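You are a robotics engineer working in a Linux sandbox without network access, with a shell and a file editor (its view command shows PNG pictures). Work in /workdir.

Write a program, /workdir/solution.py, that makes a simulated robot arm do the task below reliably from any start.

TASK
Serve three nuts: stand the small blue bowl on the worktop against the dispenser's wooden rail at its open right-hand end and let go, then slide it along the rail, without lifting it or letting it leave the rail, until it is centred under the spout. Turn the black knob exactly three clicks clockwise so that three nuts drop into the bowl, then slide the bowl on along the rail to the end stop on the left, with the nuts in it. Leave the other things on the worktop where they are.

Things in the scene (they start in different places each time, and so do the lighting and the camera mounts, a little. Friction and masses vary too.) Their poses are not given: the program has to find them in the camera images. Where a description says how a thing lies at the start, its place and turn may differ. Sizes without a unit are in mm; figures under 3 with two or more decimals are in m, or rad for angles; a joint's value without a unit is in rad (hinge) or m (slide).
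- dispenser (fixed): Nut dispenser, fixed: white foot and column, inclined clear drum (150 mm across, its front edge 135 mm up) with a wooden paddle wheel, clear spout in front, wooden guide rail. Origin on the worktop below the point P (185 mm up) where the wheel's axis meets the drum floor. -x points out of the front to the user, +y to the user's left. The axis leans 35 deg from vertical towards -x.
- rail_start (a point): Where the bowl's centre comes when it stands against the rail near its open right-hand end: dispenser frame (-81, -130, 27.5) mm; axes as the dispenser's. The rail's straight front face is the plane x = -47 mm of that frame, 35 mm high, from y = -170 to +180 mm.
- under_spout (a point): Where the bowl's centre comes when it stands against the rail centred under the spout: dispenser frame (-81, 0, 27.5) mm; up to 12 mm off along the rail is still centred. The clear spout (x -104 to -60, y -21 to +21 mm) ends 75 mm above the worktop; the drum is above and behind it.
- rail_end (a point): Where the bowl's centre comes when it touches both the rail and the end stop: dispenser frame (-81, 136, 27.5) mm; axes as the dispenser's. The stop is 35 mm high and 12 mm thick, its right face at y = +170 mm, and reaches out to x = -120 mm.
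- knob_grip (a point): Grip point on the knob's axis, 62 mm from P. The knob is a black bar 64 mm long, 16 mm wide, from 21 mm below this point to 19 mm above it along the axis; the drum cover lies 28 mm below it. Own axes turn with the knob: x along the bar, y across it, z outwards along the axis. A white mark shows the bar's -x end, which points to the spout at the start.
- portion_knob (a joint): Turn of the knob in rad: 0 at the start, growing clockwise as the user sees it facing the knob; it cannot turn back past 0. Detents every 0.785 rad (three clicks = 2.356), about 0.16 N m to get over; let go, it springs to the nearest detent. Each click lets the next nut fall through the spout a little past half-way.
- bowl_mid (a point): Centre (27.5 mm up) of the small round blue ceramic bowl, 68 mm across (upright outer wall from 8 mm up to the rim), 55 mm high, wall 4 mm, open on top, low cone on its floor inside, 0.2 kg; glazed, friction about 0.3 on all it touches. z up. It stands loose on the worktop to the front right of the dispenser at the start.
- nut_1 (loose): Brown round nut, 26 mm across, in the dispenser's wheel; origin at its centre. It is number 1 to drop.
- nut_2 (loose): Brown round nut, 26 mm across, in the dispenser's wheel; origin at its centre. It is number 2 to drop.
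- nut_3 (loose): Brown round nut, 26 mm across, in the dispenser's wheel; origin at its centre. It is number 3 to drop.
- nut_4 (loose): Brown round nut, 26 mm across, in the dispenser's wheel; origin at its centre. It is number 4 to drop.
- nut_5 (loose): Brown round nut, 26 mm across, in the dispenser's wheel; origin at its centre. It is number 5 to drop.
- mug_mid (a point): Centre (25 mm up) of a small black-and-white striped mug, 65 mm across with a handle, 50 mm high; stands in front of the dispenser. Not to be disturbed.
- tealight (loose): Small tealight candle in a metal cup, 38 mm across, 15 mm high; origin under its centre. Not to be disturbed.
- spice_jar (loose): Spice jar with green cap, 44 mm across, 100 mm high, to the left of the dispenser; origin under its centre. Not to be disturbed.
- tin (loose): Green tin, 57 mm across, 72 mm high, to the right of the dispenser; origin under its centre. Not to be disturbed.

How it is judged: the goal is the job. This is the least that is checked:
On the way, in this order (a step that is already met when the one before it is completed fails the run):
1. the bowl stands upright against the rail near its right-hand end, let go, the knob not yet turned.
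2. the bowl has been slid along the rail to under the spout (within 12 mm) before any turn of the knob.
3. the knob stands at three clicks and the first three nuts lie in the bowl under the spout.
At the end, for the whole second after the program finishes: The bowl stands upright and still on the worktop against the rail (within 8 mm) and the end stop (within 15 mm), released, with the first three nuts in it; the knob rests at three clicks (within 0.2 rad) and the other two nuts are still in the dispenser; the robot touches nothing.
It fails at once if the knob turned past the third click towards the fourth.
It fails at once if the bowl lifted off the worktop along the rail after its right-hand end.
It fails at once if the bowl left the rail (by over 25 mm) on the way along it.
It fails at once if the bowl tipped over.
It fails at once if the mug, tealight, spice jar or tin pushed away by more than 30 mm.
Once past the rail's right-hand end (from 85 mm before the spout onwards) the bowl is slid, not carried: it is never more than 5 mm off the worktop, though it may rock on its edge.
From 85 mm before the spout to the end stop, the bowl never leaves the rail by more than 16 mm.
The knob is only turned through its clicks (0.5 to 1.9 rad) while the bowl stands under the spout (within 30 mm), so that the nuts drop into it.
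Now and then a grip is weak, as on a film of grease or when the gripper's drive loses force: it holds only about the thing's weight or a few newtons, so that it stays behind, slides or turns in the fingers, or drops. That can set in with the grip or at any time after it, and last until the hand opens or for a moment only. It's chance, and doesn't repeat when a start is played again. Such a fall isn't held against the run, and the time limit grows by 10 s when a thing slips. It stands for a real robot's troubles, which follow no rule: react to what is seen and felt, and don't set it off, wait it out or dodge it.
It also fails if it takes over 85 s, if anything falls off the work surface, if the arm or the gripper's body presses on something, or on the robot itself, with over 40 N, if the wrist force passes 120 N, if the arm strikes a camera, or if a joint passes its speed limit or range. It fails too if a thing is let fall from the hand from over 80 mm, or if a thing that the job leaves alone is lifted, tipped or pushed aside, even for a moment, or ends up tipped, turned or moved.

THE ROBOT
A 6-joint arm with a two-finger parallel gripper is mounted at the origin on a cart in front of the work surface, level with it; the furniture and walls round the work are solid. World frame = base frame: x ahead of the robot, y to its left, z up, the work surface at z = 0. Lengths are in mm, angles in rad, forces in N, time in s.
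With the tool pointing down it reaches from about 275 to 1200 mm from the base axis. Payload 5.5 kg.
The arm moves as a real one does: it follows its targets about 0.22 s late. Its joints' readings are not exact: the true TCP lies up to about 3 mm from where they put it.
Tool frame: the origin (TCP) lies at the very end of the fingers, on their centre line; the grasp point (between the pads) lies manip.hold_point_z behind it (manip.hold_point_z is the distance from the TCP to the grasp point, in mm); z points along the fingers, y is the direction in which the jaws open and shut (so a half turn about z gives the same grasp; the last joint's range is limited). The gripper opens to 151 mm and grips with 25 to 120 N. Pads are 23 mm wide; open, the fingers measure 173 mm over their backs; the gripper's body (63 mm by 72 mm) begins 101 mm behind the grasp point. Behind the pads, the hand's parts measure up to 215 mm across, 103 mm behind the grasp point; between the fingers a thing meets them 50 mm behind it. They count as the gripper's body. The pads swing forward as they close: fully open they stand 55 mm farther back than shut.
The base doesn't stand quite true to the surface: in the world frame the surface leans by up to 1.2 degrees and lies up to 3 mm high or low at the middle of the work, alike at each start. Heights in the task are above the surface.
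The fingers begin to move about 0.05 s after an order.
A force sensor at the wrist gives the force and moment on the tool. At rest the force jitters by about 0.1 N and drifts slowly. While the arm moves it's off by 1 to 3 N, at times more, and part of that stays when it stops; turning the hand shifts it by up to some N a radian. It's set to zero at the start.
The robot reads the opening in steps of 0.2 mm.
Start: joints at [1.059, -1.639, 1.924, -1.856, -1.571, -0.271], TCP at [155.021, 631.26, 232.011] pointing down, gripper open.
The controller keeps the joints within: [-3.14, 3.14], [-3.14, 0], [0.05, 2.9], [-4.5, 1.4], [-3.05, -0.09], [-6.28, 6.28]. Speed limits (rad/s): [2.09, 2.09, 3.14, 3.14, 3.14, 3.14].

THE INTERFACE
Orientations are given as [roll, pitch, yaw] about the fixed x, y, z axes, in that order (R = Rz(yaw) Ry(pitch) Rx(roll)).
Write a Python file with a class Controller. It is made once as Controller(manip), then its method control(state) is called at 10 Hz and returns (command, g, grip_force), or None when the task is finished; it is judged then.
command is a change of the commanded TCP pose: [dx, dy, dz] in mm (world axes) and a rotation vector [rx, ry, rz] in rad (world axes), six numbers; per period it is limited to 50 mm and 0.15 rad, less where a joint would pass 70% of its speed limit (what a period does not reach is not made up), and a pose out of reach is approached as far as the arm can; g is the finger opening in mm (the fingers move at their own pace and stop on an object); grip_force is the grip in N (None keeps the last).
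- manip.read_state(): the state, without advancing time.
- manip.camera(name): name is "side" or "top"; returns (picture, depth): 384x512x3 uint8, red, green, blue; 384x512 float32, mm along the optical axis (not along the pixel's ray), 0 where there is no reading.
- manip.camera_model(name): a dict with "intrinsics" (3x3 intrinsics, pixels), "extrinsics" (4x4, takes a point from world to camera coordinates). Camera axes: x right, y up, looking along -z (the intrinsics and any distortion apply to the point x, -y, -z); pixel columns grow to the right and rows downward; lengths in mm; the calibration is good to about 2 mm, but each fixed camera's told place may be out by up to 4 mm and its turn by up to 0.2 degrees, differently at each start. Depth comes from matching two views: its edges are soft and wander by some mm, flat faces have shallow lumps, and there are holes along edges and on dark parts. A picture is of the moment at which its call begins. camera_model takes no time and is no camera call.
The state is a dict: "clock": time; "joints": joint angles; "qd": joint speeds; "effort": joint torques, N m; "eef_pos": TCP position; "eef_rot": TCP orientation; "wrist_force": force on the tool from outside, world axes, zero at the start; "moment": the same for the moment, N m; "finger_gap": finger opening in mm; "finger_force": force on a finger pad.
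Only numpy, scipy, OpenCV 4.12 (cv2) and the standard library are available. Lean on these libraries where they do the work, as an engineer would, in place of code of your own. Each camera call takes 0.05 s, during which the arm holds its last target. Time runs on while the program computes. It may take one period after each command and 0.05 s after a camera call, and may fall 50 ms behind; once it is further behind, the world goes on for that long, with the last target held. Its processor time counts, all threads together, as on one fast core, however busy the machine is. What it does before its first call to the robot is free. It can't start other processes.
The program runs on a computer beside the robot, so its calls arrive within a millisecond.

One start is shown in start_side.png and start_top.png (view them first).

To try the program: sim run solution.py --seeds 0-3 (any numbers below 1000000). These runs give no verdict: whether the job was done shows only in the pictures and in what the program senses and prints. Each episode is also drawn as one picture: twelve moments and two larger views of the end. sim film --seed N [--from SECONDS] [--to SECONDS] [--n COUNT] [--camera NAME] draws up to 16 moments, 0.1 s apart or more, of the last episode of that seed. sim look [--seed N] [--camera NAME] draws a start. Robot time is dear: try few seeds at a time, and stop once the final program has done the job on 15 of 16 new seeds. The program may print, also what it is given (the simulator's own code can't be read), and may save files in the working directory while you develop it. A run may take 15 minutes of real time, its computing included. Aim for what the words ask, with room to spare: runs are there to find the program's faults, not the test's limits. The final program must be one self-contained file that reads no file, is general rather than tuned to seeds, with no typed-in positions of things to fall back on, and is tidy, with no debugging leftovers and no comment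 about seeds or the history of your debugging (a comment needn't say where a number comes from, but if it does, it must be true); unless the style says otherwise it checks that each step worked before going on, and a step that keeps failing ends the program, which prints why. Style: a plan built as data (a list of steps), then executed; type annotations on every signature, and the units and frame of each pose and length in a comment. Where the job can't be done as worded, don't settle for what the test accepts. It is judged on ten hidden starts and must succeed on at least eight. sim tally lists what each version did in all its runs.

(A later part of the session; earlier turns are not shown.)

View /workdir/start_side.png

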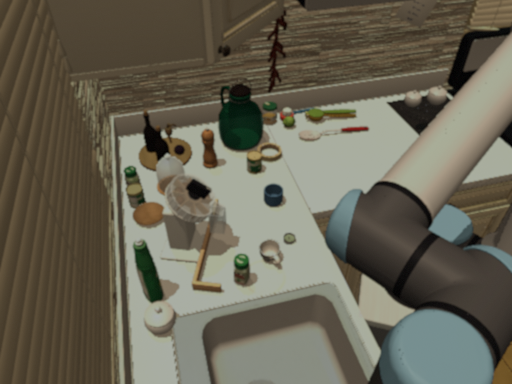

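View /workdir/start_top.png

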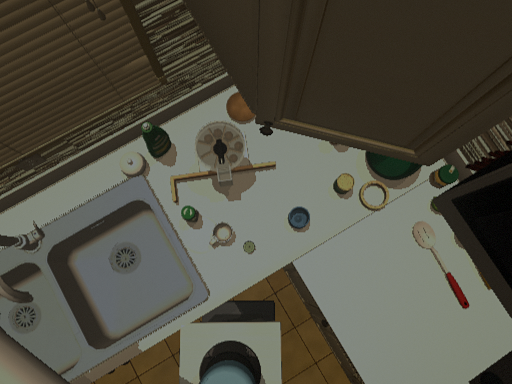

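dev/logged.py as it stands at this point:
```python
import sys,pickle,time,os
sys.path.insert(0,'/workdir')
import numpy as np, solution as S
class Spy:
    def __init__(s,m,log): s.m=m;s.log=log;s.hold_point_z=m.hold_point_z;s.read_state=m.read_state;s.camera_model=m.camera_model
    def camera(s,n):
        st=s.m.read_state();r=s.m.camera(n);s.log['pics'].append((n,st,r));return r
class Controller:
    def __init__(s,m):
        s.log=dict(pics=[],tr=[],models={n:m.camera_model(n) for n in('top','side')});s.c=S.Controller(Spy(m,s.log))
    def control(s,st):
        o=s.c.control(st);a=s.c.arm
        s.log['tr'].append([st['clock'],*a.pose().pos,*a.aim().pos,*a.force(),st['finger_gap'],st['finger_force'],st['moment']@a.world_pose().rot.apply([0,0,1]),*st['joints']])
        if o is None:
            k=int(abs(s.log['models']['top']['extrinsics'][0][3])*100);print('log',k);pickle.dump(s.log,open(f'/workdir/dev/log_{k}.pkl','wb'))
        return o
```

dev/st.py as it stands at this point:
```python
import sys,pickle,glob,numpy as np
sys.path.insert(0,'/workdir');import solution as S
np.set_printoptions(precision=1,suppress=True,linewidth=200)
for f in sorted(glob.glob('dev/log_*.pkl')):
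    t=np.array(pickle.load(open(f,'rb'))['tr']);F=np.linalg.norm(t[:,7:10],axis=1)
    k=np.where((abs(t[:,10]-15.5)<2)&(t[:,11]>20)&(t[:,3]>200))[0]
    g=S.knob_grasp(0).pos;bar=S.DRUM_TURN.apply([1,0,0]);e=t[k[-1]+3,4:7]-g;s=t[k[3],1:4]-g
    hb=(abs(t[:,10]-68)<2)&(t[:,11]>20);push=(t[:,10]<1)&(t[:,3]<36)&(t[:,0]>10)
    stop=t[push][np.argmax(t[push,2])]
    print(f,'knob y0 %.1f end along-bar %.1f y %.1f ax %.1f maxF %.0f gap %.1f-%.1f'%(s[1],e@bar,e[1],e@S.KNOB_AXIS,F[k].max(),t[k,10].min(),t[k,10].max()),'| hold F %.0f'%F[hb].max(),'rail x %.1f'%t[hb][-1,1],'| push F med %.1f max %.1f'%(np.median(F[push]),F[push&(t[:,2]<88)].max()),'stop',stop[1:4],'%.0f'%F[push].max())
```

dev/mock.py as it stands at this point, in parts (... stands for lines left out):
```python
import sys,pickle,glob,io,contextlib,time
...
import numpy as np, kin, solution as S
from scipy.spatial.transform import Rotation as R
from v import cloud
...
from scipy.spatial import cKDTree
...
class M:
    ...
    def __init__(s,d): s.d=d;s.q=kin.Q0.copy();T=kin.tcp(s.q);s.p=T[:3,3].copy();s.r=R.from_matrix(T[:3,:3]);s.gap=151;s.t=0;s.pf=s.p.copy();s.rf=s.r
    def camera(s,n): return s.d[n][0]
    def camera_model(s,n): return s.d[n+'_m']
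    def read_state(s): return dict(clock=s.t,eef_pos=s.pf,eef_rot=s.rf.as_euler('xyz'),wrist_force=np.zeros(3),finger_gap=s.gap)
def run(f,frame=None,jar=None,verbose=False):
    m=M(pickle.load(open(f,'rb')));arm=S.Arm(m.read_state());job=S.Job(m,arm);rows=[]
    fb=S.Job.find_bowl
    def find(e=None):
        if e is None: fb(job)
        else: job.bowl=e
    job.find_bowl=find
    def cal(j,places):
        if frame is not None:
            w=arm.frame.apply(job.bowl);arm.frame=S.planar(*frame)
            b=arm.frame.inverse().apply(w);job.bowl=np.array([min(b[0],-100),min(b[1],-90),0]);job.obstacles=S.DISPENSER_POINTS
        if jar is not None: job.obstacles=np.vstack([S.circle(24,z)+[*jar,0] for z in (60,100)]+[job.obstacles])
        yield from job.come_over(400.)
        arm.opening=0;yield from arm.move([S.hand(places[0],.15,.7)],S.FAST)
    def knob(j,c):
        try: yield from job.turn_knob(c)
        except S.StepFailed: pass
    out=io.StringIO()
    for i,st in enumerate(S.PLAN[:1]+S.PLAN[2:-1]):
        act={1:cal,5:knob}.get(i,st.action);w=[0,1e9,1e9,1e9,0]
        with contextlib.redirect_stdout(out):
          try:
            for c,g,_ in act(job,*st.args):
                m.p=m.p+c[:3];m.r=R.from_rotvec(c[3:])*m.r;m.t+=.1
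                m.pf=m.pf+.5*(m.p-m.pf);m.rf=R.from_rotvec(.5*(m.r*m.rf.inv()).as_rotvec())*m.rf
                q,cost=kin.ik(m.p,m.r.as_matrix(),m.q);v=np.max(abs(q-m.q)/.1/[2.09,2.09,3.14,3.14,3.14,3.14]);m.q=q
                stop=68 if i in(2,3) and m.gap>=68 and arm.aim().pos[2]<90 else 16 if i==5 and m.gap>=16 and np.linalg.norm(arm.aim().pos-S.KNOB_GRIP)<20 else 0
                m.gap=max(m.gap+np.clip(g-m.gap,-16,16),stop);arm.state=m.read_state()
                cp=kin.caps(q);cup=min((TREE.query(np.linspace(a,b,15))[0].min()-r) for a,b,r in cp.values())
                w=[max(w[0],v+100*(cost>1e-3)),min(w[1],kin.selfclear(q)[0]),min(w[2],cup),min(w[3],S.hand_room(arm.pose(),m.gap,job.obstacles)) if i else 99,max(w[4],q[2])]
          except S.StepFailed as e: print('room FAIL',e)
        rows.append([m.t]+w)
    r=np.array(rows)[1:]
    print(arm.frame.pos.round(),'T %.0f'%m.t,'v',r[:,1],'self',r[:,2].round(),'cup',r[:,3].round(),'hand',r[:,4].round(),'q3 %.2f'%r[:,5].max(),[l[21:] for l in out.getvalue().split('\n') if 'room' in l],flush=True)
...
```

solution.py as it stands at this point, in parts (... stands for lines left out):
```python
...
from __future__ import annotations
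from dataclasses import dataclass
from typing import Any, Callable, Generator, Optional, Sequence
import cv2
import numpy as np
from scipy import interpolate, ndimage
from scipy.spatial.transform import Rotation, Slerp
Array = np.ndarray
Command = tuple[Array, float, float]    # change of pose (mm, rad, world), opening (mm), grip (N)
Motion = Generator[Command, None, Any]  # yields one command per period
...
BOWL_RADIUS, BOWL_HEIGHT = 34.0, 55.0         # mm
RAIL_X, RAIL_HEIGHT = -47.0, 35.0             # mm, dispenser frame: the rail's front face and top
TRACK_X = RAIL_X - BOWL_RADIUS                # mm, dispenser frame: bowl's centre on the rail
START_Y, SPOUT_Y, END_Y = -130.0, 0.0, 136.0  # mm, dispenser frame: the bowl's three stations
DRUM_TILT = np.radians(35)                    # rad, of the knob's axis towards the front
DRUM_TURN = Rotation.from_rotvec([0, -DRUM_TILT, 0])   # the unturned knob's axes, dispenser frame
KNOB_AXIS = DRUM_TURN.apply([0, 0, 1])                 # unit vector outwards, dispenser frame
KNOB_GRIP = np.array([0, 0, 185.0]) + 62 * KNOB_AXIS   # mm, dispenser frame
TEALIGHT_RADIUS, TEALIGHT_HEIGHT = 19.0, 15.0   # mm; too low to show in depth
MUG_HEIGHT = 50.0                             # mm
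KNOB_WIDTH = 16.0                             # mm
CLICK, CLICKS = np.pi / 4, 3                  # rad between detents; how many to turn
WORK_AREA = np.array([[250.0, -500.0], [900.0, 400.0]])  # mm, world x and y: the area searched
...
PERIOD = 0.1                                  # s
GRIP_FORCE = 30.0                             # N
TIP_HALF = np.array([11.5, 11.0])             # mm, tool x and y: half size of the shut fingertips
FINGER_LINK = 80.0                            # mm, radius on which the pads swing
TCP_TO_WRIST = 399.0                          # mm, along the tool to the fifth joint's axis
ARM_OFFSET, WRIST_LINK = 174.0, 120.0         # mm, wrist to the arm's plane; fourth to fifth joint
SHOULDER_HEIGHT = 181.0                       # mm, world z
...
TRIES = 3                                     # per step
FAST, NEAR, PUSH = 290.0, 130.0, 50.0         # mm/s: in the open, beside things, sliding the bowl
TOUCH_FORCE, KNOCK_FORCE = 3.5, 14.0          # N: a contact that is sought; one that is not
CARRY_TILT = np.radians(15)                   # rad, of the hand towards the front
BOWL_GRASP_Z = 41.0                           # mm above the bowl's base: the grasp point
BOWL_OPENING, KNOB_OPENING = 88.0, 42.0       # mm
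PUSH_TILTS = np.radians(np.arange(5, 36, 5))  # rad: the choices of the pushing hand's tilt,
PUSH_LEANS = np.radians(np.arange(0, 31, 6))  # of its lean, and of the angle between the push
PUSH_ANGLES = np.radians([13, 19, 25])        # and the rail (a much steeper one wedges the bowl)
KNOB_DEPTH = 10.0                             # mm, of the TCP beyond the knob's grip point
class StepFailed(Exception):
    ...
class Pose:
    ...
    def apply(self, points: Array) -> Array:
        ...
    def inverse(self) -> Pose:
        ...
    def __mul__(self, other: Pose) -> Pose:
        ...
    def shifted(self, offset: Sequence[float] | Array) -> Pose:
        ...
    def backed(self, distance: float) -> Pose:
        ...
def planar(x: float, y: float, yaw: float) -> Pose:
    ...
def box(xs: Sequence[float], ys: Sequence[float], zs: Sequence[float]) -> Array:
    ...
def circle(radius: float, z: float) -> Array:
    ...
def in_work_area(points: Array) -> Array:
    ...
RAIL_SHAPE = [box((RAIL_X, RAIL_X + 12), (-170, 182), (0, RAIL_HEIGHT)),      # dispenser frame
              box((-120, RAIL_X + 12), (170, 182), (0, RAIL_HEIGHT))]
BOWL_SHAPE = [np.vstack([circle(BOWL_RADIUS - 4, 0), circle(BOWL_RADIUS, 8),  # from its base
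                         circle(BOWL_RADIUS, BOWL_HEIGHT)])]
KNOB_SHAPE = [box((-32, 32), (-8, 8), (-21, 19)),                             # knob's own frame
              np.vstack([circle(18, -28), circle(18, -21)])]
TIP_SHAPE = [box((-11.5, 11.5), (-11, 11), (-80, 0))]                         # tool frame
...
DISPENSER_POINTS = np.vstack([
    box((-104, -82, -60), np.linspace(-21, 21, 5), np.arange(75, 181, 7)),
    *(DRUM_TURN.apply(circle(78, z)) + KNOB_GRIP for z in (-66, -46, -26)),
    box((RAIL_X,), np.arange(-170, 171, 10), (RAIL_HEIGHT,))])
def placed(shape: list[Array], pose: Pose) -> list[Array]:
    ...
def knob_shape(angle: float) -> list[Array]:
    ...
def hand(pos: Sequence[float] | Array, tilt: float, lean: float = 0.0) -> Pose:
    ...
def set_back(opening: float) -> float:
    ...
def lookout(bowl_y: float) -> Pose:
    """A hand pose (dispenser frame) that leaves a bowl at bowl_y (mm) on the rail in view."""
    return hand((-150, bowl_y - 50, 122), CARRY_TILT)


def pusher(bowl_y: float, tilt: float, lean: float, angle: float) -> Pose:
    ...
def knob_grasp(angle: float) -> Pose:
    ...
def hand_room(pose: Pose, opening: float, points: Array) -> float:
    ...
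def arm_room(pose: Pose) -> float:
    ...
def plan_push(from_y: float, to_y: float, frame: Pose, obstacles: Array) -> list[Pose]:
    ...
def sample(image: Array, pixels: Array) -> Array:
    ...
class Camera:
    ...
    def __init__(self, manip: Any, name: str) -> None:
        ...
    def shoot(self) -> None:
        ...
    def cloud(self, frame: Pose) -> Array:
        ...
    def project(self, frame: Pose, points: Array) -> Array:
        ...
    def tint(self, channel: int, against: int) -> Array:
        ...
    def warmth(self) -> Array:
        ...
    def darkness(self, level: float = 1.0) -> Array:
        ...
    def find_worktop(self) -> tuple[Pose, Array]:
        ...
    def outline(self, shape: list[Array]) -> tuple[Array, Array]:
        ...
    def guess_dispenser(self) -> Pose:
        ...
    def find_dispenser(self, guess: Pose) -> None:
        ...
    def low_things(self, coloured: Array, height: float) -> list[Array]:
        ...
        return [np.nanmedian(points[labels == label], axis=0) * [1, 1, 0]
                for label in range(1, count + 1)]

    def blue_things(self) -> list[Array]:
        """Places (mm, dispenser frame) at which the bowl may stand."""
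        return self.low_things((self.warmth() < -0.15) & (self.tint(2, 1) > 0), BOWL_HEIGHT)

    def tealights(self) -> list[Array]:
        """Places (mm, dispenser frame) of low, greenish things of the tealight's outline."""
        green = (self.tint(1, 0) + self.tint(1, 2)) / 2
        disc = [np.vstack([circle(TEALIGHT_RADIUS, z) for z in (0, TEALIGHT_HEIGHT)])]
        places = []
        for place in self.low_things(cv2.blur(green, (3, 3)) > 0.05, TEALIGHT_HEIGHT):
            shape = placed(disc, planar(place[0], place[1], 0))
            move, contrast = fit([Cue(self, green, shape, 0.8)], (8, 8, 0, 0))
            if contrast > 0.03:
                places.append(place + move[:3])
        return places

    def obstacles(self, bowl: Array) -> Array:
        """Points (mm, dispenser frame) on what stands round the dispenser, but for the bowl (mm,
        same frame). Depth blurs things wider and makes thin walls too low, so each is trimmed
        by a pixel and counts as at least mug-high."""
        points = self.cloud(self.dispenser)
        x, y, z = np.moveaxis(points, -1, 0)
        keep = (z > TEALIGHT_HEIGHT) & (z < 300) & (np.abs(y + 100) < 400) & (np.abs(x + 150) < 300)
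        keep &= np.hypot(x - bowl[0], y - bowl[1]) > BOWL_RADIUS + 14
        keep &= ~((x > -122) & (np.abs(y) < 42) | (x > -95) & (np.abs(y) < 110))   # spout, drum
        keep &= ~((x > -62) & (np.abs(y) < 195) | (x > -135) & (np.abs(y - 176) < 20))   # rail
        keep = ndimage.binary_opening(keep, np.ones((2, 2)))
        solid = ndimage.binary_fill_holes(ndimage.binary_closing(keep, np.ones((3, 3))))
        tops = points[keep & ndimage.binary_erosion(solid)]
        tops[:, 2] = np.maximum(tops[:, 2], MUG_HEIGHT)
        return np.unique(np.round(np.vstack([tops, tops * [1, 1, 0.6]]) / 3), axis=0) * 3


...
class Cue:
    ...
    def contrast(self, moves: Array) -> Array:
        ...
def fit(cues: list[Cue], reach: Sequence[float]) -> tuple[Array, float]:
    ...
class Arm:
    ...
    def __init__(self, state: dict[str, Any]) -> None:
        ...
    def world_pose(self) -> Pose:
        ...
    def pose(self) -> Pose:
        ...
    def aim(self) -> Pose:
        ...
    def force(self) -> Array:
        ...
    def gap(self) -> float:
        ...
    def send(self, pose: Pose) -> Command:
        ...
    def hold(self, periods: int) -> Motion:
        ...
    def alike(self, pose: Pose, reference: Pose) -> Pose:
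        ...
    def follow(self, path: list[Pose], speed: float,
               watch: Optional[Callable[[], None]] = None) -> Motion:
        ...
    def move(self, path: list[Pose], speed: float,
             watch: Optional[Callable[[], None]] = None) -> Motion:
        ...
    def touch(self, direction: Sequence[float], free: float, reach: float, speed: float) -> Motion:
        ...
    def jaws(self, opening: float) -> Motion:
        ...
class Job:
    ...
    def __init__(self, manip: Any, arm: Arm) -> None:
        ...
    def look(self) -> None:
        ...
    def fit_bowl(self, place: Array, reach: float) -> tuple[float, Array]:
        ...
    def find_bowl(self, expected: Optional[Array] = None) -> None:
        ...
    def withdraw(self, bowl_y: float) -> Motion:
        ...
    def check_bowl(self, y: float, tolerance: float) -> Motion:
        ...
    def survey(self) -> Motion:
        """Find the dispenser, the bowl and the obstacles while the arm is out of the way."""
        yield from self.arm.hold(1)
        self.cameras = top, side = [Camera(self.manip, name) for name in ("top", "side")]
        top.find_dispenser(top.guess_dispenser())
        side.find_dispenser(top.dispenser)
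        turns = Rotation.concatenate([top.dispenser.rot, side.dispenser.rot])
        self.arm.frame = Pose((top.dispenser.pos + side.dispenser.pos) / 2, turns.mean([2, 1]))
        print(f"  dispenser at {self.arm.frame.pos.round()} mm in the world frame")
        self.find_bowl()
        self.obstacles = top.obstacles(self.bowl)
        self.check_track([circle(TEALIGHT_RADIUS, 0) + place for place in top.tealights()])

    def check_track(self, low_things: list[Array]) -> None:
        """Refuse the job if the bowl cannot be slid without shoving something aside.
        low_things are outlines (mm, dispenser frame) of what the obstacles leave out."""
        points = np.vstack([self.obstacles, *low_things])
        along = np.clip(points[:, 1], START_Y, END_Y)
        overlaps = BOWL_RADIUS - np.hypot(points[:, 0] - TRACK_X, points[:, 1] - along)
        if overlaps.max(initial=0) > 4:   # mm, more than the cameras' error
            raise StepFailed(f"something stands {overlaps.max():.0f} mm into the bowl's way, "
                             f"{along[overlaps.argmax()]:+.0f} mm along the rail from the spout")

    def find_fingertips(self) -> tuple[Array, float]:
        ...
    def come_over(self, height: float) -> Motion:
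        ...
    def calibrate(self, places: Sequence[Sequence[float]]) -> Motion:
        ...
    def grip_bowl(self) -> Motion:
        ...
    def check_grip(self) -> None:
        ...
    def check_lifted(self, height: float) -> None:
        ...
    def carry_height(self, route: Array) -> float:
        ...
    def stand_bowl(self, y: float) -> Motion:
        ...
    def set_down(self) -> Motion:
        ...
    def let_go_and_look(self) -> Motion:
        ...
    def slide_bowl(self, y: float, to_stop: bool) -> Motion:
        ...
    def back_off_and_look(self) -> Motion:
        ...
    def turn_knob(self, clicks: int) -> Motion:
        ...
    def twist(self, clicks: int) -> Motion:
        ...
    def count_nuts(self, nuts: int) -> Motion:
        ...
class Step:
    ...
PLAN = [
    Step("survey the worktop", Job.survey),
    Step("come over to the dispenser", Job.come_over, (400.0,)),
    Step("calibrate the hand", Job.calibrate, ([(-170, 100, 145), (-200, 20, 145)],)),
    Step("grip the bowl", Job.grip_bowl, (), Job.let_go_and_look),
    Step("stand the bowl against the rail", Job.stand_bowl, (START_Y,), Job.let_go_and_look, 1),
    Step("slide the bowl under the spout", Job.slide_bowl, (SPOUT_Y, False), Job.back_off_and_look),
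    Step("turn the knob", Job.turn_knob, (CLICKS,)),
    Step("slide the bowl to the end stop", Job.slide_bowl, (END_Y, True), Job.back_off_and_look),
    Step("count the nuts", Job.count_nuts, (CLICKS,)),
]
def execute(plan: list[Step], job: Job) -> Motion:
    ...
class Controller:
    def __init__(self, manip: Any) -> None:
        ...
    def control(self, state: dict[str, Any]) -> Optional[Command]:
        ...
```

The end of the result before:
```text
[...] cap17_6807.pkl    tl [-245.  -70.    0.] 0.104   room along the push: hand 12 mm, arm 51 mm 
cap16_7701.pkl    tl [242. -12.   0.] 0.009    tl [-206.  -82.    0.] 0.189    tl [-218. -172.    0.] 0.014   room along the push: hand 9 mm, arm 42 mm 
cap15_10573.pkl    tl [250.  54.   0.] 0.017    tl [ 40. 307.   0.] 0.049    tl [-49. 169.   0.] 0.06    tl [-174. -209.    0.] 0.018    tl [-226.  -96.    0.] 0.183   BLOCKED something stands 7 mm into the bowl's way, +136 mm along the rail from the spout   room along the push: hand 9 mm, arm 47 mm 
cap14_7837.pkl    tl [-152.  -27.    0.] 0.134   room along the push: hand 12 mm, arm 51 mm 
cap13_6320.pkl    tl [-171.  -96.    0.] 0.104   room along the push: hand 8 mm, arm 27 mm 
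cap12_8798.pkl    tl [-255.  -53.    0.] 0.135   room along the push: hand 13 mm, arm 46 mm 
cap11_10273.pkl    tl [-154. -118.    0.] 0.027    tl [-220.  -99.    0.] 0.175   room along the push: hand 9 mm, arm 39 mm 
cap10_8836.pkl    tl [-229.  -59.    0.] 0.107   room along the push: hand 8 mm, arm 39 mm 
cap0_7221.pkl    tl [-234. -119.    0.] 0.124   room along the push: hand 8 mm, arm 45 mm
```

```bash
cd /workdir; python3 - <<'E'
s=open('solution.py').read()
def rep(a,b):
    global s
    assert s.count(a)==1,(s.count(a),a)
    s=s.replace(a,b)
def between(a,b,new):
    global s
    i=s.index(a);j=s.index(b,i);s=s[:i]+new+s[j:]
between("    def tealights","    def obstacles",'''    def tealight(self) -> Array:
        """Points (mm, dispenser frame) round the tealight, the low greenish disc before the
        rail; none if it is not seen there."""
        green = (self.tint(1, 0) + self.tint(1, 2)) / 2
        disc = np.vstack([circle(TEALIGHT_RADIUS, z) for z in (0, TEALIGHT_HEIGHT)])
        best, points = 0.08, np.empty((0, 3))
        for place in self.low_things(cv2.blur(green, (3, 3)) > 0.05, TEALIGHT_HEIGHT):
            move, contrast = fit([Cue(self, green, [disc + place], 0.8)], (8, 8, 0, 0))
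            if contrast > best and place[0] < TRACK_X:
                best, points = contrast, disc + place + move[:3]
        return points

''')
between("        self.check_track([circle","        along = np.clip",'''        self.check_track(np.vstack([self.obstacles, top.tealight()]))

    def check_track(self, points: Array) -> None:
        """Refuse the job if the sliding bowl would shove any of points (mm, dispenser frame)."""
''')
open('solution.py','w').write(s)
s=open('dev/mock.py').read()
s=s[:s.index("    jobs=")]+"    jobs=[(f,) for f in sorted(glob.glob('dev/s1*pkl'))]\n    with Pool(4) as p: p.starmap(run,jobs,1)\n"
s=s.replace("S.hand_room(arm.pose(),m.gap,job.obstacles)","S.hand_room(arm.pose(),m.gap,np.vstack([job.obstacles,S.DISPENSER_POINTS]))").replace("print(arm.frame.pos.round()","print(f[4:8],arm.frame.pos.round()")
open('dev/mock.py','w').write(s)
E
python3 dev/t5.py | grep -B3 BLOCKED | grep -v ' at '; OMP_NUM_THREADS=1 OPENBLAS_NUM_THREADS=1 python3 dev/mock.py | cut -c1-235; rm dev/log_*; sim run dev/logged.py --seeds 110,123,145,108
```

```text
dev/s138.pkl
  BLOCKED something stands 10 mm into the bowl's way, +81 mm along the rail from the spout
--
dev/s120.pkl
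  BLOCKED something stands 29 mm into the bowl's way, +136 mm along the rail from the spout
s108 [ 663. -149.    1.] T 22 v [0.57 0.26 0.07 0.   0.26 0.  ] self [8.6e+01 8.6e+01 8.8e+01 1.0e+09 8.7e+01 1.0e+09] cup [1.18e+02 1.13e+02 1.45e+02 1.00e+09 1.11e+02 1.00e+09] hand [5.5e+01 2.9e+01 3.6e+01 1.0e+09 1.7e+01 1.0e+09] q
s110 [647.   1.   9.] T 22 v [0.54 0.22 0.08 0.   0.26 0.  ] self [8.6e+01 8.6e+01 8.8e+01 1.0e+09 8.8e+01 1.0e+09] cup [1.46e+02 1.53e+02 2.21e+02 1.00e+09 1.46e+02 1.00e+09] hand [3.20e+01 3.30e+01 1.11e+02 1.00e+09 3.10e+01 1.00e+09
s106 [ 618. -104.    1.] T 23 v [0.63 0.24 0.07 0.   0.26 0.  ] self [8.6e+01 8.6e+01 8.8e+01 1.0e+09 8.7e+01 1.0e+09] cup [1.58e+02 1.44e+02 1.75e+02 1.00e+09 1.53e+02 1.00e+09] hand [5.40e+01 5.30e+01 1.18e+02 1.00e+09 3.10e+01 1.00e
s103 [549. -83.   4.] T 23 v [0.74 0.27 0.07 0.   0.26 0.  ] self [8.7e+01 8.7e+01 8.8e+01 1.0e+09 8.6e+01 1.0e+09] cup [1.85e+02 1.22e+02 1.55e+02 1.00e+09 1.54e+02 1.00e+09] hand [5.4e+01 5.2e+01 8.3e+01 1.0e+09 3.0e+01 1.0e+09] q3 2
s113 [ 669. -111.    1.] T 23 v [0.55 0.22 0.08 0.   0.26 0.  ] self [8.6e+01 8.6e+01 8.8e+01 1.0e+09 8.6e+01 1.0e+09] cup [1.01e+02 1.10e+02 1.99e+02 1.00e+09 1.10e+02 1.00e+09] hand [5.40e+01 5.50e+01 1.59e+02 1.00e+09 3.10e+01 1.00e
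s115 [ 544. -113.    0.] T 22 v [0.79 0.28 0.07 0.   0.26 0.  ] self [8.7e+01 8.7e+01 8.8e+01 1.0e+09 8.6e+01 1.0e+09] cup [1.74e+02 1.49e+02 1.81e+02 1.00e+09 1.76e+02 1.00e+09] hand [5.4e+01 5.2e+01 7.3e+01 1.0e+09 2.0e+01 1.0e+09] q
s114 [667.  14.   6.] T 23 v [0.5  0.23 0.07 0.   0.26 0.  ] self [8.5e+01 8.5e+01 8.8e+01 1.0e+09 8.8e+01 1.0e+09] cup [1.35e+02 1.28e+02 1.52e+02 1.00e+09 1.26e+02 1.00e+09] hand [4.8e+01 5.1e+01 8.4e+01 1.0e+09 3.0e+01 1.0e+09] q3 2
s111 [640. -96.   3.] T 23 v [0.57 0.23 0.08 0.   0.26 0.  ] self [8.6e+01 8.6e+01 8.8e+01 1.0e+09 8.7e+01 1.0e+09] cup [1.61e+02 1.63e+02 2.26e+02 1.00e+09 1.33e+02 1.00e+09] hand [5.50e+01 5.40e+01 2.06e+02 1.00e+09 3.10e+01 1.00e+09
s120 [683.  17.   5.] T 23 v [0.46 0.22 0.08 0.   0.26 0.  ] self [8.5e+01 8.6e+01 8.8e+01 1.0e+09 8.8e+01 1.0e+09] cup [1.13e+02 1.21e+02 1.72e+02 1.00e+09 1.21e+02 1.00e+09] hand [5.20e+01 5.20e+01 1.29e+02 1.00e+09 3.10e+01 1.00e+09
s123 [524. -94.   1.] T 23 v [0.82 0.26 0.08 0.   0.26 0.  ] self [6.6e+01 7.9e+01 8.8e+01 1.0e+09 8.6e+01 1.0e+09] cup [2.37e+02 1.74e+02 1.91e+02 1.00e+09 1.91e+02 1.00e+09] hand [5.40e+01 5.30e+01 1.21e+02 1.00e+09 3.10e+01 1.00e+09
s131 [ 645. -165.    2.] T 23 v [0.59 0.22 0.08 0.   0.26 0.  ] self [8.6e+01 8.6e+01 8.8e+01 1.0e+09 8.7e+01 1.0e+09] cup [1.38e+02 1.27e+02 1.72e+02 1.00e+09 1.24e+02 1.00e+09] hand [5.50e+01 5.40e+01 1.61e+02 1.00e+09 3.10e+01 1.00e
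s133 [603. -21.  -1.] T 22 v [0.61 0.3  0.08 0.   0.26 0.  ] self [8.6e+01 8.6e+01 8.8e+01 1.0e+09 8.7e+01 1.0e+09] cup [1.84e+02 1.80e+02 1.90e+02 1.00e+09 1.74e+02 1.00e+09] hand [5.4e+01 2.6e+01 2.9e+01 1.0e+09 1.4e+01 1.0e+09] q3 2
s138 [553. -52.   4.] T 22 v [0.74 0.44 0.08 0.   0.26 0.  ] self [8.6e+01 8.6e+01 8.8e+01 1.0e+09 8.7e+01 1.0e+09] cup [2.31e+02 2.15e+02 2.19e+02 1.00e+09 2.08e+02 1.00e+09] hand [5.4e+01 4.9e+01 4.8e+01 1.0e+09 1.1e+01 1.0e+09] q3 2
s141 [560. -60.   4.] T 23 v [0.73 0.24 0.08 0.   0.26 0.  ] self [8.6e+01 8.6e+01 8.8e+01 1.0e+09 8.7e+01 1.0e+09] cup [2.30e+02 1.98e+02 2.12e+02 1.00e+09 2.02e+02 1.00e+09] hand [5.40e+01 5.30e+01 1.68e+02 1.00e+09 3.10e+01 1.00e+09
s142 [680.   7.  -2.] T 23 v [0.47 0.22 0.08 0.   0.26 0.  ] self [8.5e+01 8.6e+01 8.8e+01 1.0e+09 8.8e+01 1.0e+09] cup [1.24e+02 1.35e+02 1.97e+02 1.00e+09 1.27e+02 1.00e+09] hand [4.90e+01 5.30e+01 1.35e+02 1.00e+09 3.10e+01 1.00e+09
s143 [571. -52.   5.] T 22 v [0.66 0.3  0.08 0.   0.26 0.  ] self [8.6e+01 8.7e+01 8.8e+01 1.0e+09 8.6e+01 1.0e+09] cup [1.94e+02 1.88e+02 2.00e+02 1.00e+09 1.89e+02 1.00e+09] hand [5.4e+01 4.9e+01 5.9e+01 1.0e+09 1.5e+01 1.0e+09] q3 2
s145 [ 581. -108.    2.] T 23 v [0.69 0.31 0.06 0.   0.26 0.  ] self [8.6e+01 8.6e+01 8.8e+01 1.0e+09 8.7e+01 1.0e+09] cup [2.00e+02 1.09e+02 1.33e+02 1.00e+09 1.32e+02 1.00e+09] hand [5.4e+01 2.1e+01 2.7e+01 1.0e+09 2.3e+01 1.0e+09] q
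seed 110: ran (54.13 s, 0.68 s of it while the program computed)
  peaks (forces smoothed over 0.04 s; joint_speed as a share of its limit): {'wrist_N': 18.83, 'joint_speed': 0.37}
  printed:
    0.0 s: survey the worktop
      dispenser at [647.   1.   9.] mm in the world frame
      bowl at x -205.8, y -155.1 mm in the dispenser frame
    0.1 s: come over to the dispenser
    3.3 s: calibrate the hand
      fingertips seen [-4.9 -1.   5.6] mm off (contrast 0.29)
    6.0 s: grip the bowl
    9.4 s: stand the bowl against the rail
      rail felt
      bowl at x -82.1, y -130.2 mm in the dispenser frame
    18.2 s: slide the bowl under the spout
      room along the push: hand 19 mm, arm 103 mm
      bowl at x -81.0, y -0.2 mm in the dispenser frame
    27.9 s: turn the knob
      knob at click 3 (contrasts [0.08 0.1  0.08 0.34])
    40.6 s: slide the bowl to the end stop
      room along the push: hand 8 mm, arm 48 mm
      end stop felt
      bowl at x -79.8, y 135.2 mm in the dispenser frame
    52.6 s: count the nuts
      nuts cover 72% of the ring
    52.8 s: done
    log 10627
seed 123: ran (55.08 s, 0.62 s of it while the program computed)
  peaks (forces smoothed over 0.04 s; joint_speed as a share of its limit): {'wrist_N': 17.84, 'joint_speed': 0.57}
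  printed:
    0.0 s: survey the worktop
      dispenser at [524. -94.   1.] mm in the world frame
      bowl at x -173.8, y -270.1 mm in the dispenser frame
    0.1 s: come over to the dispenser
    3.3 s: calibrate the hand
      fingertips seen [-0.9  2.3 -2.2] mm off (contrast 0.40)
    6.1 s: grip the bowl
    9.7 s: stand the bowl against the rail
      rail felt
      bowl at x -82.0, y -130.6 mm in the dispenser frame
    18.5 s: slide the bowl under the spout
      room along the push: hand 19 mm, arm 88 mm
      bowl at x -82.3, y 0.5 mm in the dispenser frame
    28.3 s: turn the knob
      knob at click 3 (contrasts [0.06 0.05 0.05 0.29])
    41.0 s: slide the bowl to the end stop
      room along the push: hand 2 mm, arm 27 mm
      end stop felt
      bowl at x -81.3, y 136.3 mm in the dispenser frame
    53.5 s: count the nuts
      nuts cover 78% of the ring
    53.7 s: done
    log 9456
seed 145: ran (55.43 s, 0.68 s of it while the program computed)
  peaks (forces smoothed over 0.04 s; joint_speed as a share of its limit): {'wrist_N': 23.84, 'joint_speed': 0.48}
  printed:
    0.0 s: survey the worktop
      dispenser at [ 581. -108.    2.] mm in the world frame
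      bowl at x -55.5, y -262.7 mm in the dispenser frame
    0.1 s: come over to the dispenser
    3.3 s: calibrate the hand
      fingertips seen [-2.5  1.8  0.9] mm off (contrast 0.47)
    6.1 s: grip the bowl
    9.9 s: stand the bowl against the rail
      rail felt
      bowl at x -80.0, y -131.2 mm in the dispenser frame
    19.4 s: slide the bowl under the spout
      room along the push: hand 19 mm, arm 103 mm
      bowl at x -81.5, y -2.3 mm in the dispenser frame
    29.2 s: turn the knob
      knob at click 3 (contrasts [0.08 0.07 0.08 0.35])
    42.0 s: slide the bowl to the end stop
      room along the push: hand 12 mm, arm 42 mm
      end stop felt
      bowl at x -81.5, y 135.2 mm in the dispenser frame
    53.9 s: count the nuts
      nuts cover 80% of the ring
    54.1 s: done
    log 11021
seed 108: ran (54.06 s, 0.61 s of it while the program computed)
  peaks (forces smoothed over 0.04 s; joint_speed as a share of its limit): {'wrist_N': 15.05, 'joint_speed': 0.38}
  printed:
    0.0 s: survey the worktop
      dispenser at [ 663. -150.    1.] mm in the world frame
      bowl at x -135.8, y -118.9 mm in the dispenser frame
    0.1 s: come over to the dispenser
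    3.2 s: calibrate the hand
      fingertips seen [-0.  -0.9 -1.5] mm off (contrast 0.58)
    6.2 s: grip the bowl
    9.6 s: stand the bowl against the rail
      rail felt
      bowl at x -80.5, y -130.7 mm in the dispenser frame
    18.0 s: slide the bowl under the spout
      room along the push: hand 19 mm, arm 191 mm
      bowl at x -82.4, y -1.3 mm in the dispenser frame
    27.8 s: turn the knob
      knob at click 3 (contrasts [0.08 0.06 0.06 0.3 ])
    40.5 s: slide the bowl to the end stop
      room along the push: hand 13 mm, arm 60 mm
      end stop felt
      bowl at x -81.8, y 136.3 mm in the dispenser frame
    52.5 s: count the nuts
      nuts cover 80% of the ring
    52.7 s: done
    log 12654
seed 108 drawn, picture: /workdir/pics/film_48_108.png
seed 110 drawn, picture: /workdir/pics/film_48_110.png
seed 123 drawn, picture: /workdir/pics/film_48_123.png
seed 145 drawn, picture: /workdir/pics/film_48_145.png
4 run
```

```bash
cd /workdir; python3 dev/st.py; cat > dev/df.py <<'E'
import sys,pickle,glob,numpy as np,cv2
rows=[]
for f in sorted(glob.glob('dev/log_*.pkl')):
    L=pickle.load(open(f,'rb'));T=[];print(f,len(L['pics']))
    t=np.array(L['tr']);hb=np.where((abs(t[:,10]-68)<2)&(t[:,11]>20))[0];print(' weight',t[hb[0]-3,9].round(1),t[hb[5:14],9].round(1))
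    for c,b in (('top',(150,140,330,270)),('side',(160,170,340,300))):
        P=[p[2][0] for p in L['pics'] if p[0]==c];x0,y0,x1,y1=b
        a,z=P[0][y0:y1,x0:x1,::-1],P[-1][y0:y1,x0:x1,::-1]
        T+=[cv2.resize(i,None,fx=2.7,fy=2.7,interpolation=cv2.INTER_CUBIC) for i in (z,np.clip(128+2*(z.astype(int)-a),0,255).astype('u1'))]
    rows.append(np.hstack(T))
cv2.imwrite('dev/df.png',np.vstack(rows))
E
python3 dev/df.py
```

View /workdir/dev/df.png

```text
dev/log_10627.pkl knob y0 -0.8 end along-bar -0.2 y -1.0 ax 0.4 maxF 17 gap 14.8-15.0 | hold F 21 rail x -75.5 | push F med 1.3 max 2.8 stop [-103.4   98.6   29.6] 10
dev/log_11021.pkl knob y0 -0.0 end along-bar 0.6 y 0.5 ax 0.2 maxF 14 gap 14.8-15.0 | hold F 25 rail x -72.9 | push F med 0.9 max 2.0 stop [-105.6   98.8   29.7] 7
dev/log_12654.pkl knob y0 -0.2 end along-bar -1.8 y -1.4 ax 0.6 maxF 14 gap 14.8-15.0 | hold F 16 rail x -74.4 | push F med 1.1 max 1.9 stop [-105.8   96.9   26. ] 8
dev/log_9456.pkl knob y0 0.3 end along-bar -1.7 y -0.7 ax 0.5 maxF 17 gap 14.8-15.0 | hold F 16 rail x -75.8 | push F med 1.2 max 2.2 stop [-102.7   94.3   22.4] 9
dev/log_10627.pkl 13
 weight -0.2 [-1.7 -1.3 -1.6 -1.8 -2.1 -2.1 -2.  -2.2 -1.9]
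dev/log_11021.pkl 13
 weight -0.1 [-2.4 -1.8 -1.9 -1.9 -2.3 -2.2 -2.  -2.1 -2.3]
dev/log_12654.pkl 13
 weight -0.1 [-1.7 -1.3 -1.6 -1.5 -1.6 -2.  -1.6 -1.8 -1.5]
dev/log_9456.pkl 13
 weight -0.2 [-2.4 -1.8 -1.8 -2.1 -2.1 -2.4 -2.2 -1.8 -2.6]
```

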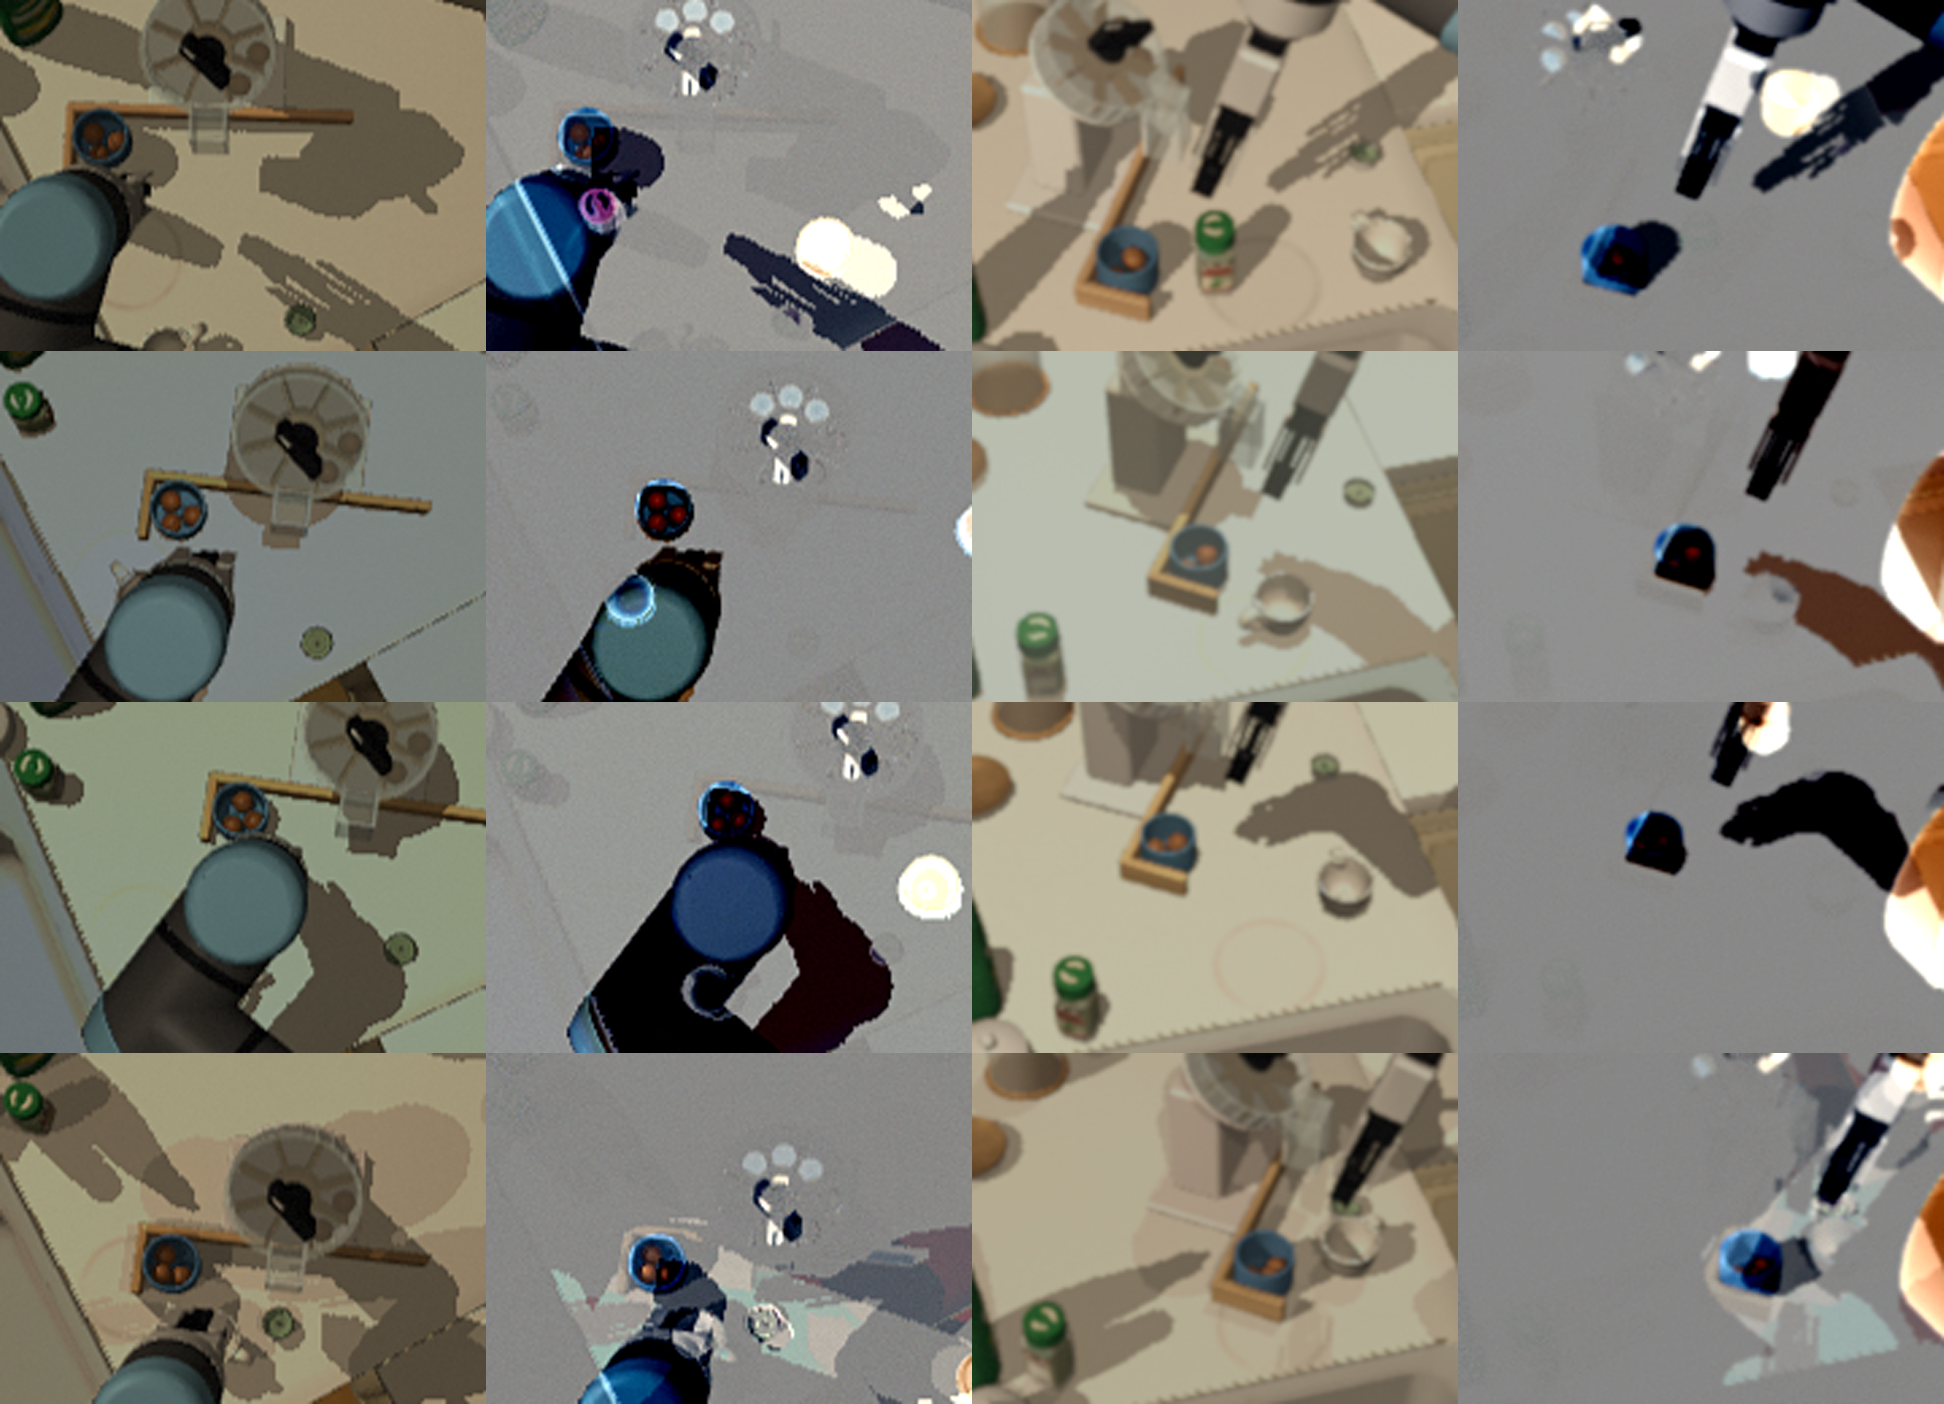

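```bash
cd /workdir; sed -i 's/hand((-150, bowl_y - 50, 122), CARRY_TILT)/hand((-150, bowl_y - 50, 122), 0.35)/' solution.py
cat > dev/tl.py <<'E'
import sys,pickle,glob
sys.path.insert(0,'/workdir')
import numpy as np,cv2, solution as S
for f in sorted(glob.glob('dev/log_*.pkl')):
    L=pickle.load(open(f,'rb'));pics=list(L['pics'])
    class M:
        def camera(s,n): e=pics.pop(0);return e[2]
        def camera_model(s,n): return L['models'][n]
    job=S.Job(M(),S.Arm(pics[0][1]));import io,contextlib
    with contextlib.redirect_stdout(io.StringIO()): list(job.survey())
    top=job.cameras[0];a=top.tealight();pics[:]=pics[-1:];top.shoot();b=top.tealight()
    print(f,a.mean(0).round(1),(b.mean(0)-a.mean(0)).round(1) if len(b) else None)
E
python3 dev/tl.py
sed -i "s/job.find_bowl=find/job.find_bowl=find;job.check_lifted=lambda h:None/; s/jobs=\[(f,) for f in sorted(glob.glob('dev\/s1\*pkl'))\]/jobs=[(f,) for f in sorted(glob.glob('dev\/s1*pkl'))]+[(fs[i],fr) for i,fr in enumerate([(510,-130,-.15),(515,-90,0),(545,-60,-.15),(680,-170,.15),(680,-170,-.15)])]/" dev/mock.py
OMP_NUM_THREADS=1 OPENBLAS_NUM_THREADS=1 python3 dev/mock.py | grep -v e+0| cut -c1-185
cat > dev/fault.py <<'E'
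import sys
sys.path.insert(0,'/workdir');sys.path.insert(0,'/workdir/dev')
import numpy as np, logged
MODE=open('/workdir/dev/mode').read().split()
class Controller(logged.Controller):
    nb=nk=0;db=dk=False
    def control(s,st):
        o=super().control(st)
        if o is None: return o
        c,g,f=o;z=s.c.arm.aim().pos[2]
        if not s.db and (s.nb or abs(st['finger_gap']-68)<2 and st['finger_force']>20):
            s.nb+=1
            if g>1: s.db=True
            elif MODE[0]=='behind': g=69.5
            elif MODE[0]=='drop' and s.nb in(14,15,16): g=76
            elif MODE[0]=='lose' and s.nb in range(14,21): g=100
        if not s.dk and (s.nk or abs(st['finger_gap']-15)<2 and st['finger_force']>20 and z>200):
            s.nk+=1
            if g>35: s.dk=True
            elif s.nk>int(MODE[1]): g=min(15+1.0*(s.nk-int(MODE[1])),32)
        return c,g,f
E
for m in "behind 8:200" "drop 24:201" "lose 38:202"; do echo ${m%:*} > dev/mode; sim run dev/fault.py --seeds ${m#*:}; done
```

```text
dev/log_10627.pkl [-290.7 -112.1    7.5] [0.1 0.  0. ]
dev/log_11021.pkl [-220.8  -49.6    7.5] [ 0.5 -0.2  0. ]
dev/log_12654.pkl [-216.2  -78.4    7.5] [0.1 0.2 0. ]
dev/log_9456.pkl [-133.6   -0.7    7.5] [-2.6  0.8  0. ]
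s106 [ 618. -104.    1.] T 52 v [0.63 0.24 0.18 0.27 0.26 0.35] self [86. 86. 87. 85. 87. 64.] cup [158. 144. 134. 149. 153. 168.] hand [54. 53. 14. 19. 29. 12.] q3 2.78 [': hand 19 mm,
s108 [ 663. -149.    1.] T 51 v [0.57 0.26 0.16 0.24 0.26 0.22] self [86. 86. 88. 85. 87. 68.] cup [118. 113. 101. 108. 112. 119.] hand [55. 29. 14. 19. 29. 12.] q3 2.77 [': hand 19 mm,
s103 [549. -83.   4.] T 52 v [0.74 0.27 0.18 0.26 0.26 0.4 ] self [87. 87. 87. 85. 86. 60.] cup [185. 122. 153. 153. 206. 205.] hand [54. 52. 14. 19. 29. 12.] q3 2.78 [': hand 19 mm, ar
s110 [647.   1.   9.] T 51 v [0.54 0.22 0.19 0.31 0.26 0.32] self [86. 86. 88. 85. 88. 60.] cup [146. 153. 125. 166. 146. 153.] hand [32. 33. 14. 19. 29.  4.] q3 2.79 [': hand 19 mm, ar
s111 [640. -96.   3.] T 53 v [0.57 0.23 0.19 0.3  0.26 0.31] self [86. 86. 88. 85. 87. 48.] cup [161. 163. 134. 177. 133. 147.] hand [55. 54. 14. 19. 29. 11.] q3 2.81 [': hand 19 mm, ar
s114 [667.  14.   6.] T 52 v [0.5  0.23 0.19 0.3  0.26 0.32] self [85. 85. 88. 85. 88. 58.] cup [135. 128. 120. 156. 143. 145.] hand [48. 51. 14. 19. 29. 12.] q3 2.79 [': hand 19 mm, ar
s115 [ 544. -113.    0.] T 51 v [0.79 0.28 0.17 0.26 0.26 0.38] self [87. 87. 87. 85. 86. 68.] cup [174. 149. 139. 139. 209. 195.] hand [54. 52. 14. 19. 29. 12.] q3 2.76 [': hand 19 mm,
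s113 [ 669. -111.    1.] T 52 v [0.55 0.22 0.15 0.22 0.26 0.26] self [86. 86. 87. 85. 86. 71.] cup [101. 110.  91. 102. 110. 114.] hand [54. 55. 14. 19. 29. 13.] q3 2.77 [': hand 19 mm,
s133 [603. -21.  -1.] T 51 v [0.61 0.3  0.22 0.33 0.26 0.32] self [86. 86. 88. 85. 87. 44.] cup [184. 180. 156. 200. 174. 186.] hand [54. 26. 14. 19. 29.  9.] q3 2.81 [': hand 19 mm, ar
s131 [ 645. -165.    2.] T 53 v [0.59 0.22 0.17 0.25 0.26 0.25] self [86. 86. 88. 85. 87. 64.] cup [138. 127. 115. 119. 124. 135.] hand [55. 54. 14. 19. 29. 12.] q3 2.78 [': hand 19 mm,
s123 [524. -94.   1.] T 53 v [0.82 0.26 0.23 0.37 0.26 0.33] self [66. 79. 87. 77. 86. 29.] cup [237. 174. 191. 218. 229. 235.] hand [54. 53. 14. 19. 29.  2.] q3 2.81 [': hand 19 mm, ar
s141 [560. -60.   4.] T 53 v [0.73 0.24 0.23 0.39 0.26 0.44] self [86. 86. 87. 76. 87. 40.] cup [230. 198. 197. 231. 202. 223.] hand [54. 53. 14. 19. 29.  9.] q3 2.81 [': hand 19 mm, ar
s142 [680.   7.  -2.] T 53 v [0.47 0.22 0.19 0.28 0.26 0.3 ] self [85. 86. 88. 85. 88. 67.] cup [124. 135. 116. 145. 127. 130.] hand [49. 53. 14. 19. 29. 11.] q3 2.77 [': hand 19 mm, ar
s143 [571. -52.   5.] T 51 v [0.66 0.3  0.2  0.31 0.26 0.27] self [86. 87. 87. 85. 86. 50.] cup [194. 188. 169. 188. 189. 208.] hand [54. 49. 14. 19. 29.  7.] q3 2.79 [': hand 19 mm, ar
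s145 [ 581. -108.    2.] T 52 v [0.69 0.31 0.2  0.32 0.26 0.4 ] self [86. 86. 87. 85. 87. 47.] cup [200. 109. 133. 180. 182. 202.] hand [54. 21. 14. 19. 29. 11.] q3 2.80 [': hand 19 mm,
cap0 [ 510. -130.    0.] T 52 v [0.88 0.27 0.23 0.38 0.26 0.51] self [59. 75. 87. 75. 86. 15.] cup [228. 223. 218. 218. 236. 263.] hand [54. 11.  9. 19. 29. 11.] q3 2.81 [': hand 19 mm,
cap1 [515. -90.   0.] T 52 v [0.82 0.27 0.21 0.32 0.26 0.54] self [65. 81. 87. 86. 86. 19.] cup [224. 215. 199. 199. 233. 246.] hand [54. 11.  9. 19. 29. 11.] q3 2.79 [': hand 19 mm, ar
cap1 [545. -60.   0.] T 53 v [0.74 0.25 0.25 0.4  0.26 0.38] self [86. 86. 88. 82. 87. 33.] cup [250. 219. 208. 257. 214. 236.] hand [54. 15. 14. 17. 29.  3.] q3 2.82 [': hand 17 mm, ar
cap1 [ 680. -170.    0.] T 52 v [0.55 0.26 0.13 0.18 0.26 0.21] self [87. 87. 88. 85. 86. 85.] cup [67. 69. 52. 52. 78. 81.] hand [54. 53. 14. 19. 29. 13.] q3 2.70 [': hand 19 mm, arm 2
cap1 [ 680. -170.    0.] T 52 v [0.54 0.23 0.17 0.25 0.26 0.29] self [86. 86. 88. 85. 88. 85.] cup [113. 117.  92. 116.  96. 102.] hand [55. 53. 14. 19. 29. 13.] q3 2.73 [': hand 19 mm,
seed 200: ran (73.58 s, 0.62 s of it while the program computed)
  peaks (forces smoothed over 0.04 s; joint_speed as a share of its limit): {'wrist_N': 18.16, 'joint_speed': 0.38}
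  printed:
    0.0 s: survey the worktop
      dispenser at [642. -46.  -1.] mm in the world frame
      bowl at x -123.4, y -300.4 mm in the dispenser frame
    0.1 s: come over to the dispenser
    3.3 s: calibrate the hand
      fingertips seen [-4.  -0.5 -4.6] mm off (contrast 0.71)
    6.1 s: grip the bowl
    9.9 s: stand the bowl against the rail
      failed: the bowl stayed behind
      bowl at x -123.1, y -304.0 mm in the dispenser frame
    17.7 s: grip the bowl
    21.7 s: stand the bowl against the rail
      rail felt
      bowl at x -80.9, y -132.0 mm in the dispenser frame
    30.9 s: slide the bowl under the spout
      room along the push: hand 19 mm, arm 89 mm
      bowl at x -81.0, y -2.5 mm in the dispenser frame
    40.7 s: turn the knob
      the knob slips in the fingers (opening 23 mm)
      knob at click 1 (contrasts [0.2  0.22 0.09 0.09])
      failed: the knob stands at click 1
    49.5 s: turn the knob
      knob at click 3 (contrasts [0.08 0.1  0.09 0.41])
    60.2 s: slide the bowl to the end stop
      room along the push: hand 12 mm, arm 28 mm
      end stop felt
      bowl at x -81.4, y 135.9 mm in the dispenser frame
    72.0 s: count the nuts
      nuts cover 78% of the ring
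    72.2 s: done
    log 11051
seed 200 drawn, picture: /workdir/pics/film_49_200.png
1 run
seed 201: ran (59.58 s, 1.18 s of it while the program computed)
  peaks (forces smoothed over 0.04 s; joint_speed as a share of its limit): {'wrist_N': 22.25, 'joint_speed': 0.45}
  printed:
    0.0 s: survey the worktop
      dispenser at [583. -28.   5.] mm in the world frame
      bowl at x -159.6, y -126.3 mm in the dispenser frame
    0.1 s: come over to the dispenser
    3.2 s: calibrate the hand
      fingertips seen [-0.6  6.1  3.3] mm off (contrast 0.36)
    5.9 s: grip the bowl
    9.3 s: stand the bowl against the rail
      failed: the bowl is not in the fingers (opening 74 mm)
      bowl at x -137.5, y -129.2 mm in the dispenser frame
    14.0 s: grip the bowl
    17.4 s: stand the bowl against the rail
      rail felt
      bowl at x -81.3, y -131.3 mm in the dispenser frame
    25.7 s: slide the bowl under the spout
      room along the push: hand 19 mm, arm 101 mm
      bowl at x -81.5, y -2.0 mm in the dispenser frame
    35.5 s: turn the knob
      the knob slips in the fingers (opening 23 mm)
      knob at click 2 (contrasts [0.1  0.18 0.24 0.04])
      failed: the knob stands at click 2
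    47.0 s: turn the knob
      knob at click 3 (contrasts [0.09 0.09 0.1  0.35])
    57.3 s: slide the bowl to the end stop
      room along the push: hand -5 mm, arm 55 mm
      failed: there is no room for the hand along the rail
      bowl at x -81.2, y -0.7 mm in the dispenser frame
    57.3 s: slide the bowl to the end stop
      room along the push: hand -5 mm, arm 55 mm
      failed: there is no room for the hand along the rail
      bowl at x -81.5, y -0.2 mm in the dispenser frame
    57.3 s: slide the bowl to the end stop
      room along the push: hand -5 mm, arm 55 mm
      failed: there is no room for the hand along the rail
    Stopped: could not slide the bowl to the end stop in 3 tries: there is no room for the hand along the rail
    log 5455
seed 201 drawn, picture: /workdir/pics/film_50_201.png
1 run
seed 202: ran (73.35 s, 0.8 s of it while the program computed)
  peaks (forces smoothed over 0.04 s; joint_speed as a share of its limit): {'wrist_N': 14.81, 'joint_speed': 0.39}
  printed:
    0.0 s: survey the worktop
      dispenser at [652. -31.   5.] mm in the world frame
      bowl at x -250.6, y -237.8 mm in the dispenser frame
    0.1 s: come over to the dispenser
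    3.2 s: calibrate the hand
      fingertips seen [-1.7  3.   3.5] mm off (contrast 0.72)
    6.0 s: grip the bowl
    9.5 s: stand the bowl against the rail
      failed: the bowl is not in the fingers (opening 88 mm)
      bowl at x -223.1, y -219.8 mm in the dispenser frame
    14.5 s: grip the bowl
    18.2 s: stand the bowl against the rail
      rail felt
      bowl at x -79.9, y -131.0 mm in the dispenser frame
    27.7 s: slide the bowl under the spout
      room along the push: hand 19 mm, arm 145 mm
      bowl at x -81.2, y -1.8 mm in the dispenser frame
    37.4 s: turn the knob
      the knob slips in the fingers (opening 23 mm)
      knob at click 2 (contrasts [0.06 0.07 0.32 0.07])
      failed: the knob stands at click 2
    49.4 s: turn the knob
      knob at click 3 (contrasts [0.07 0.07 0.06 0.31])
    59.7 s: slide the bowl to the end stop
      room along the push: hand 12 mm, arm 46 mm
      end stop felt
      bowl at x -80.7, y 135.7 mm in the dispenser frame
    71.8 s: count the nuts
      nuts cover 80% of the ring
    72.0 s: done
    log 10640
seed 202 drawn, picture: /workdir/pics/film_51_202.png
1 run
```

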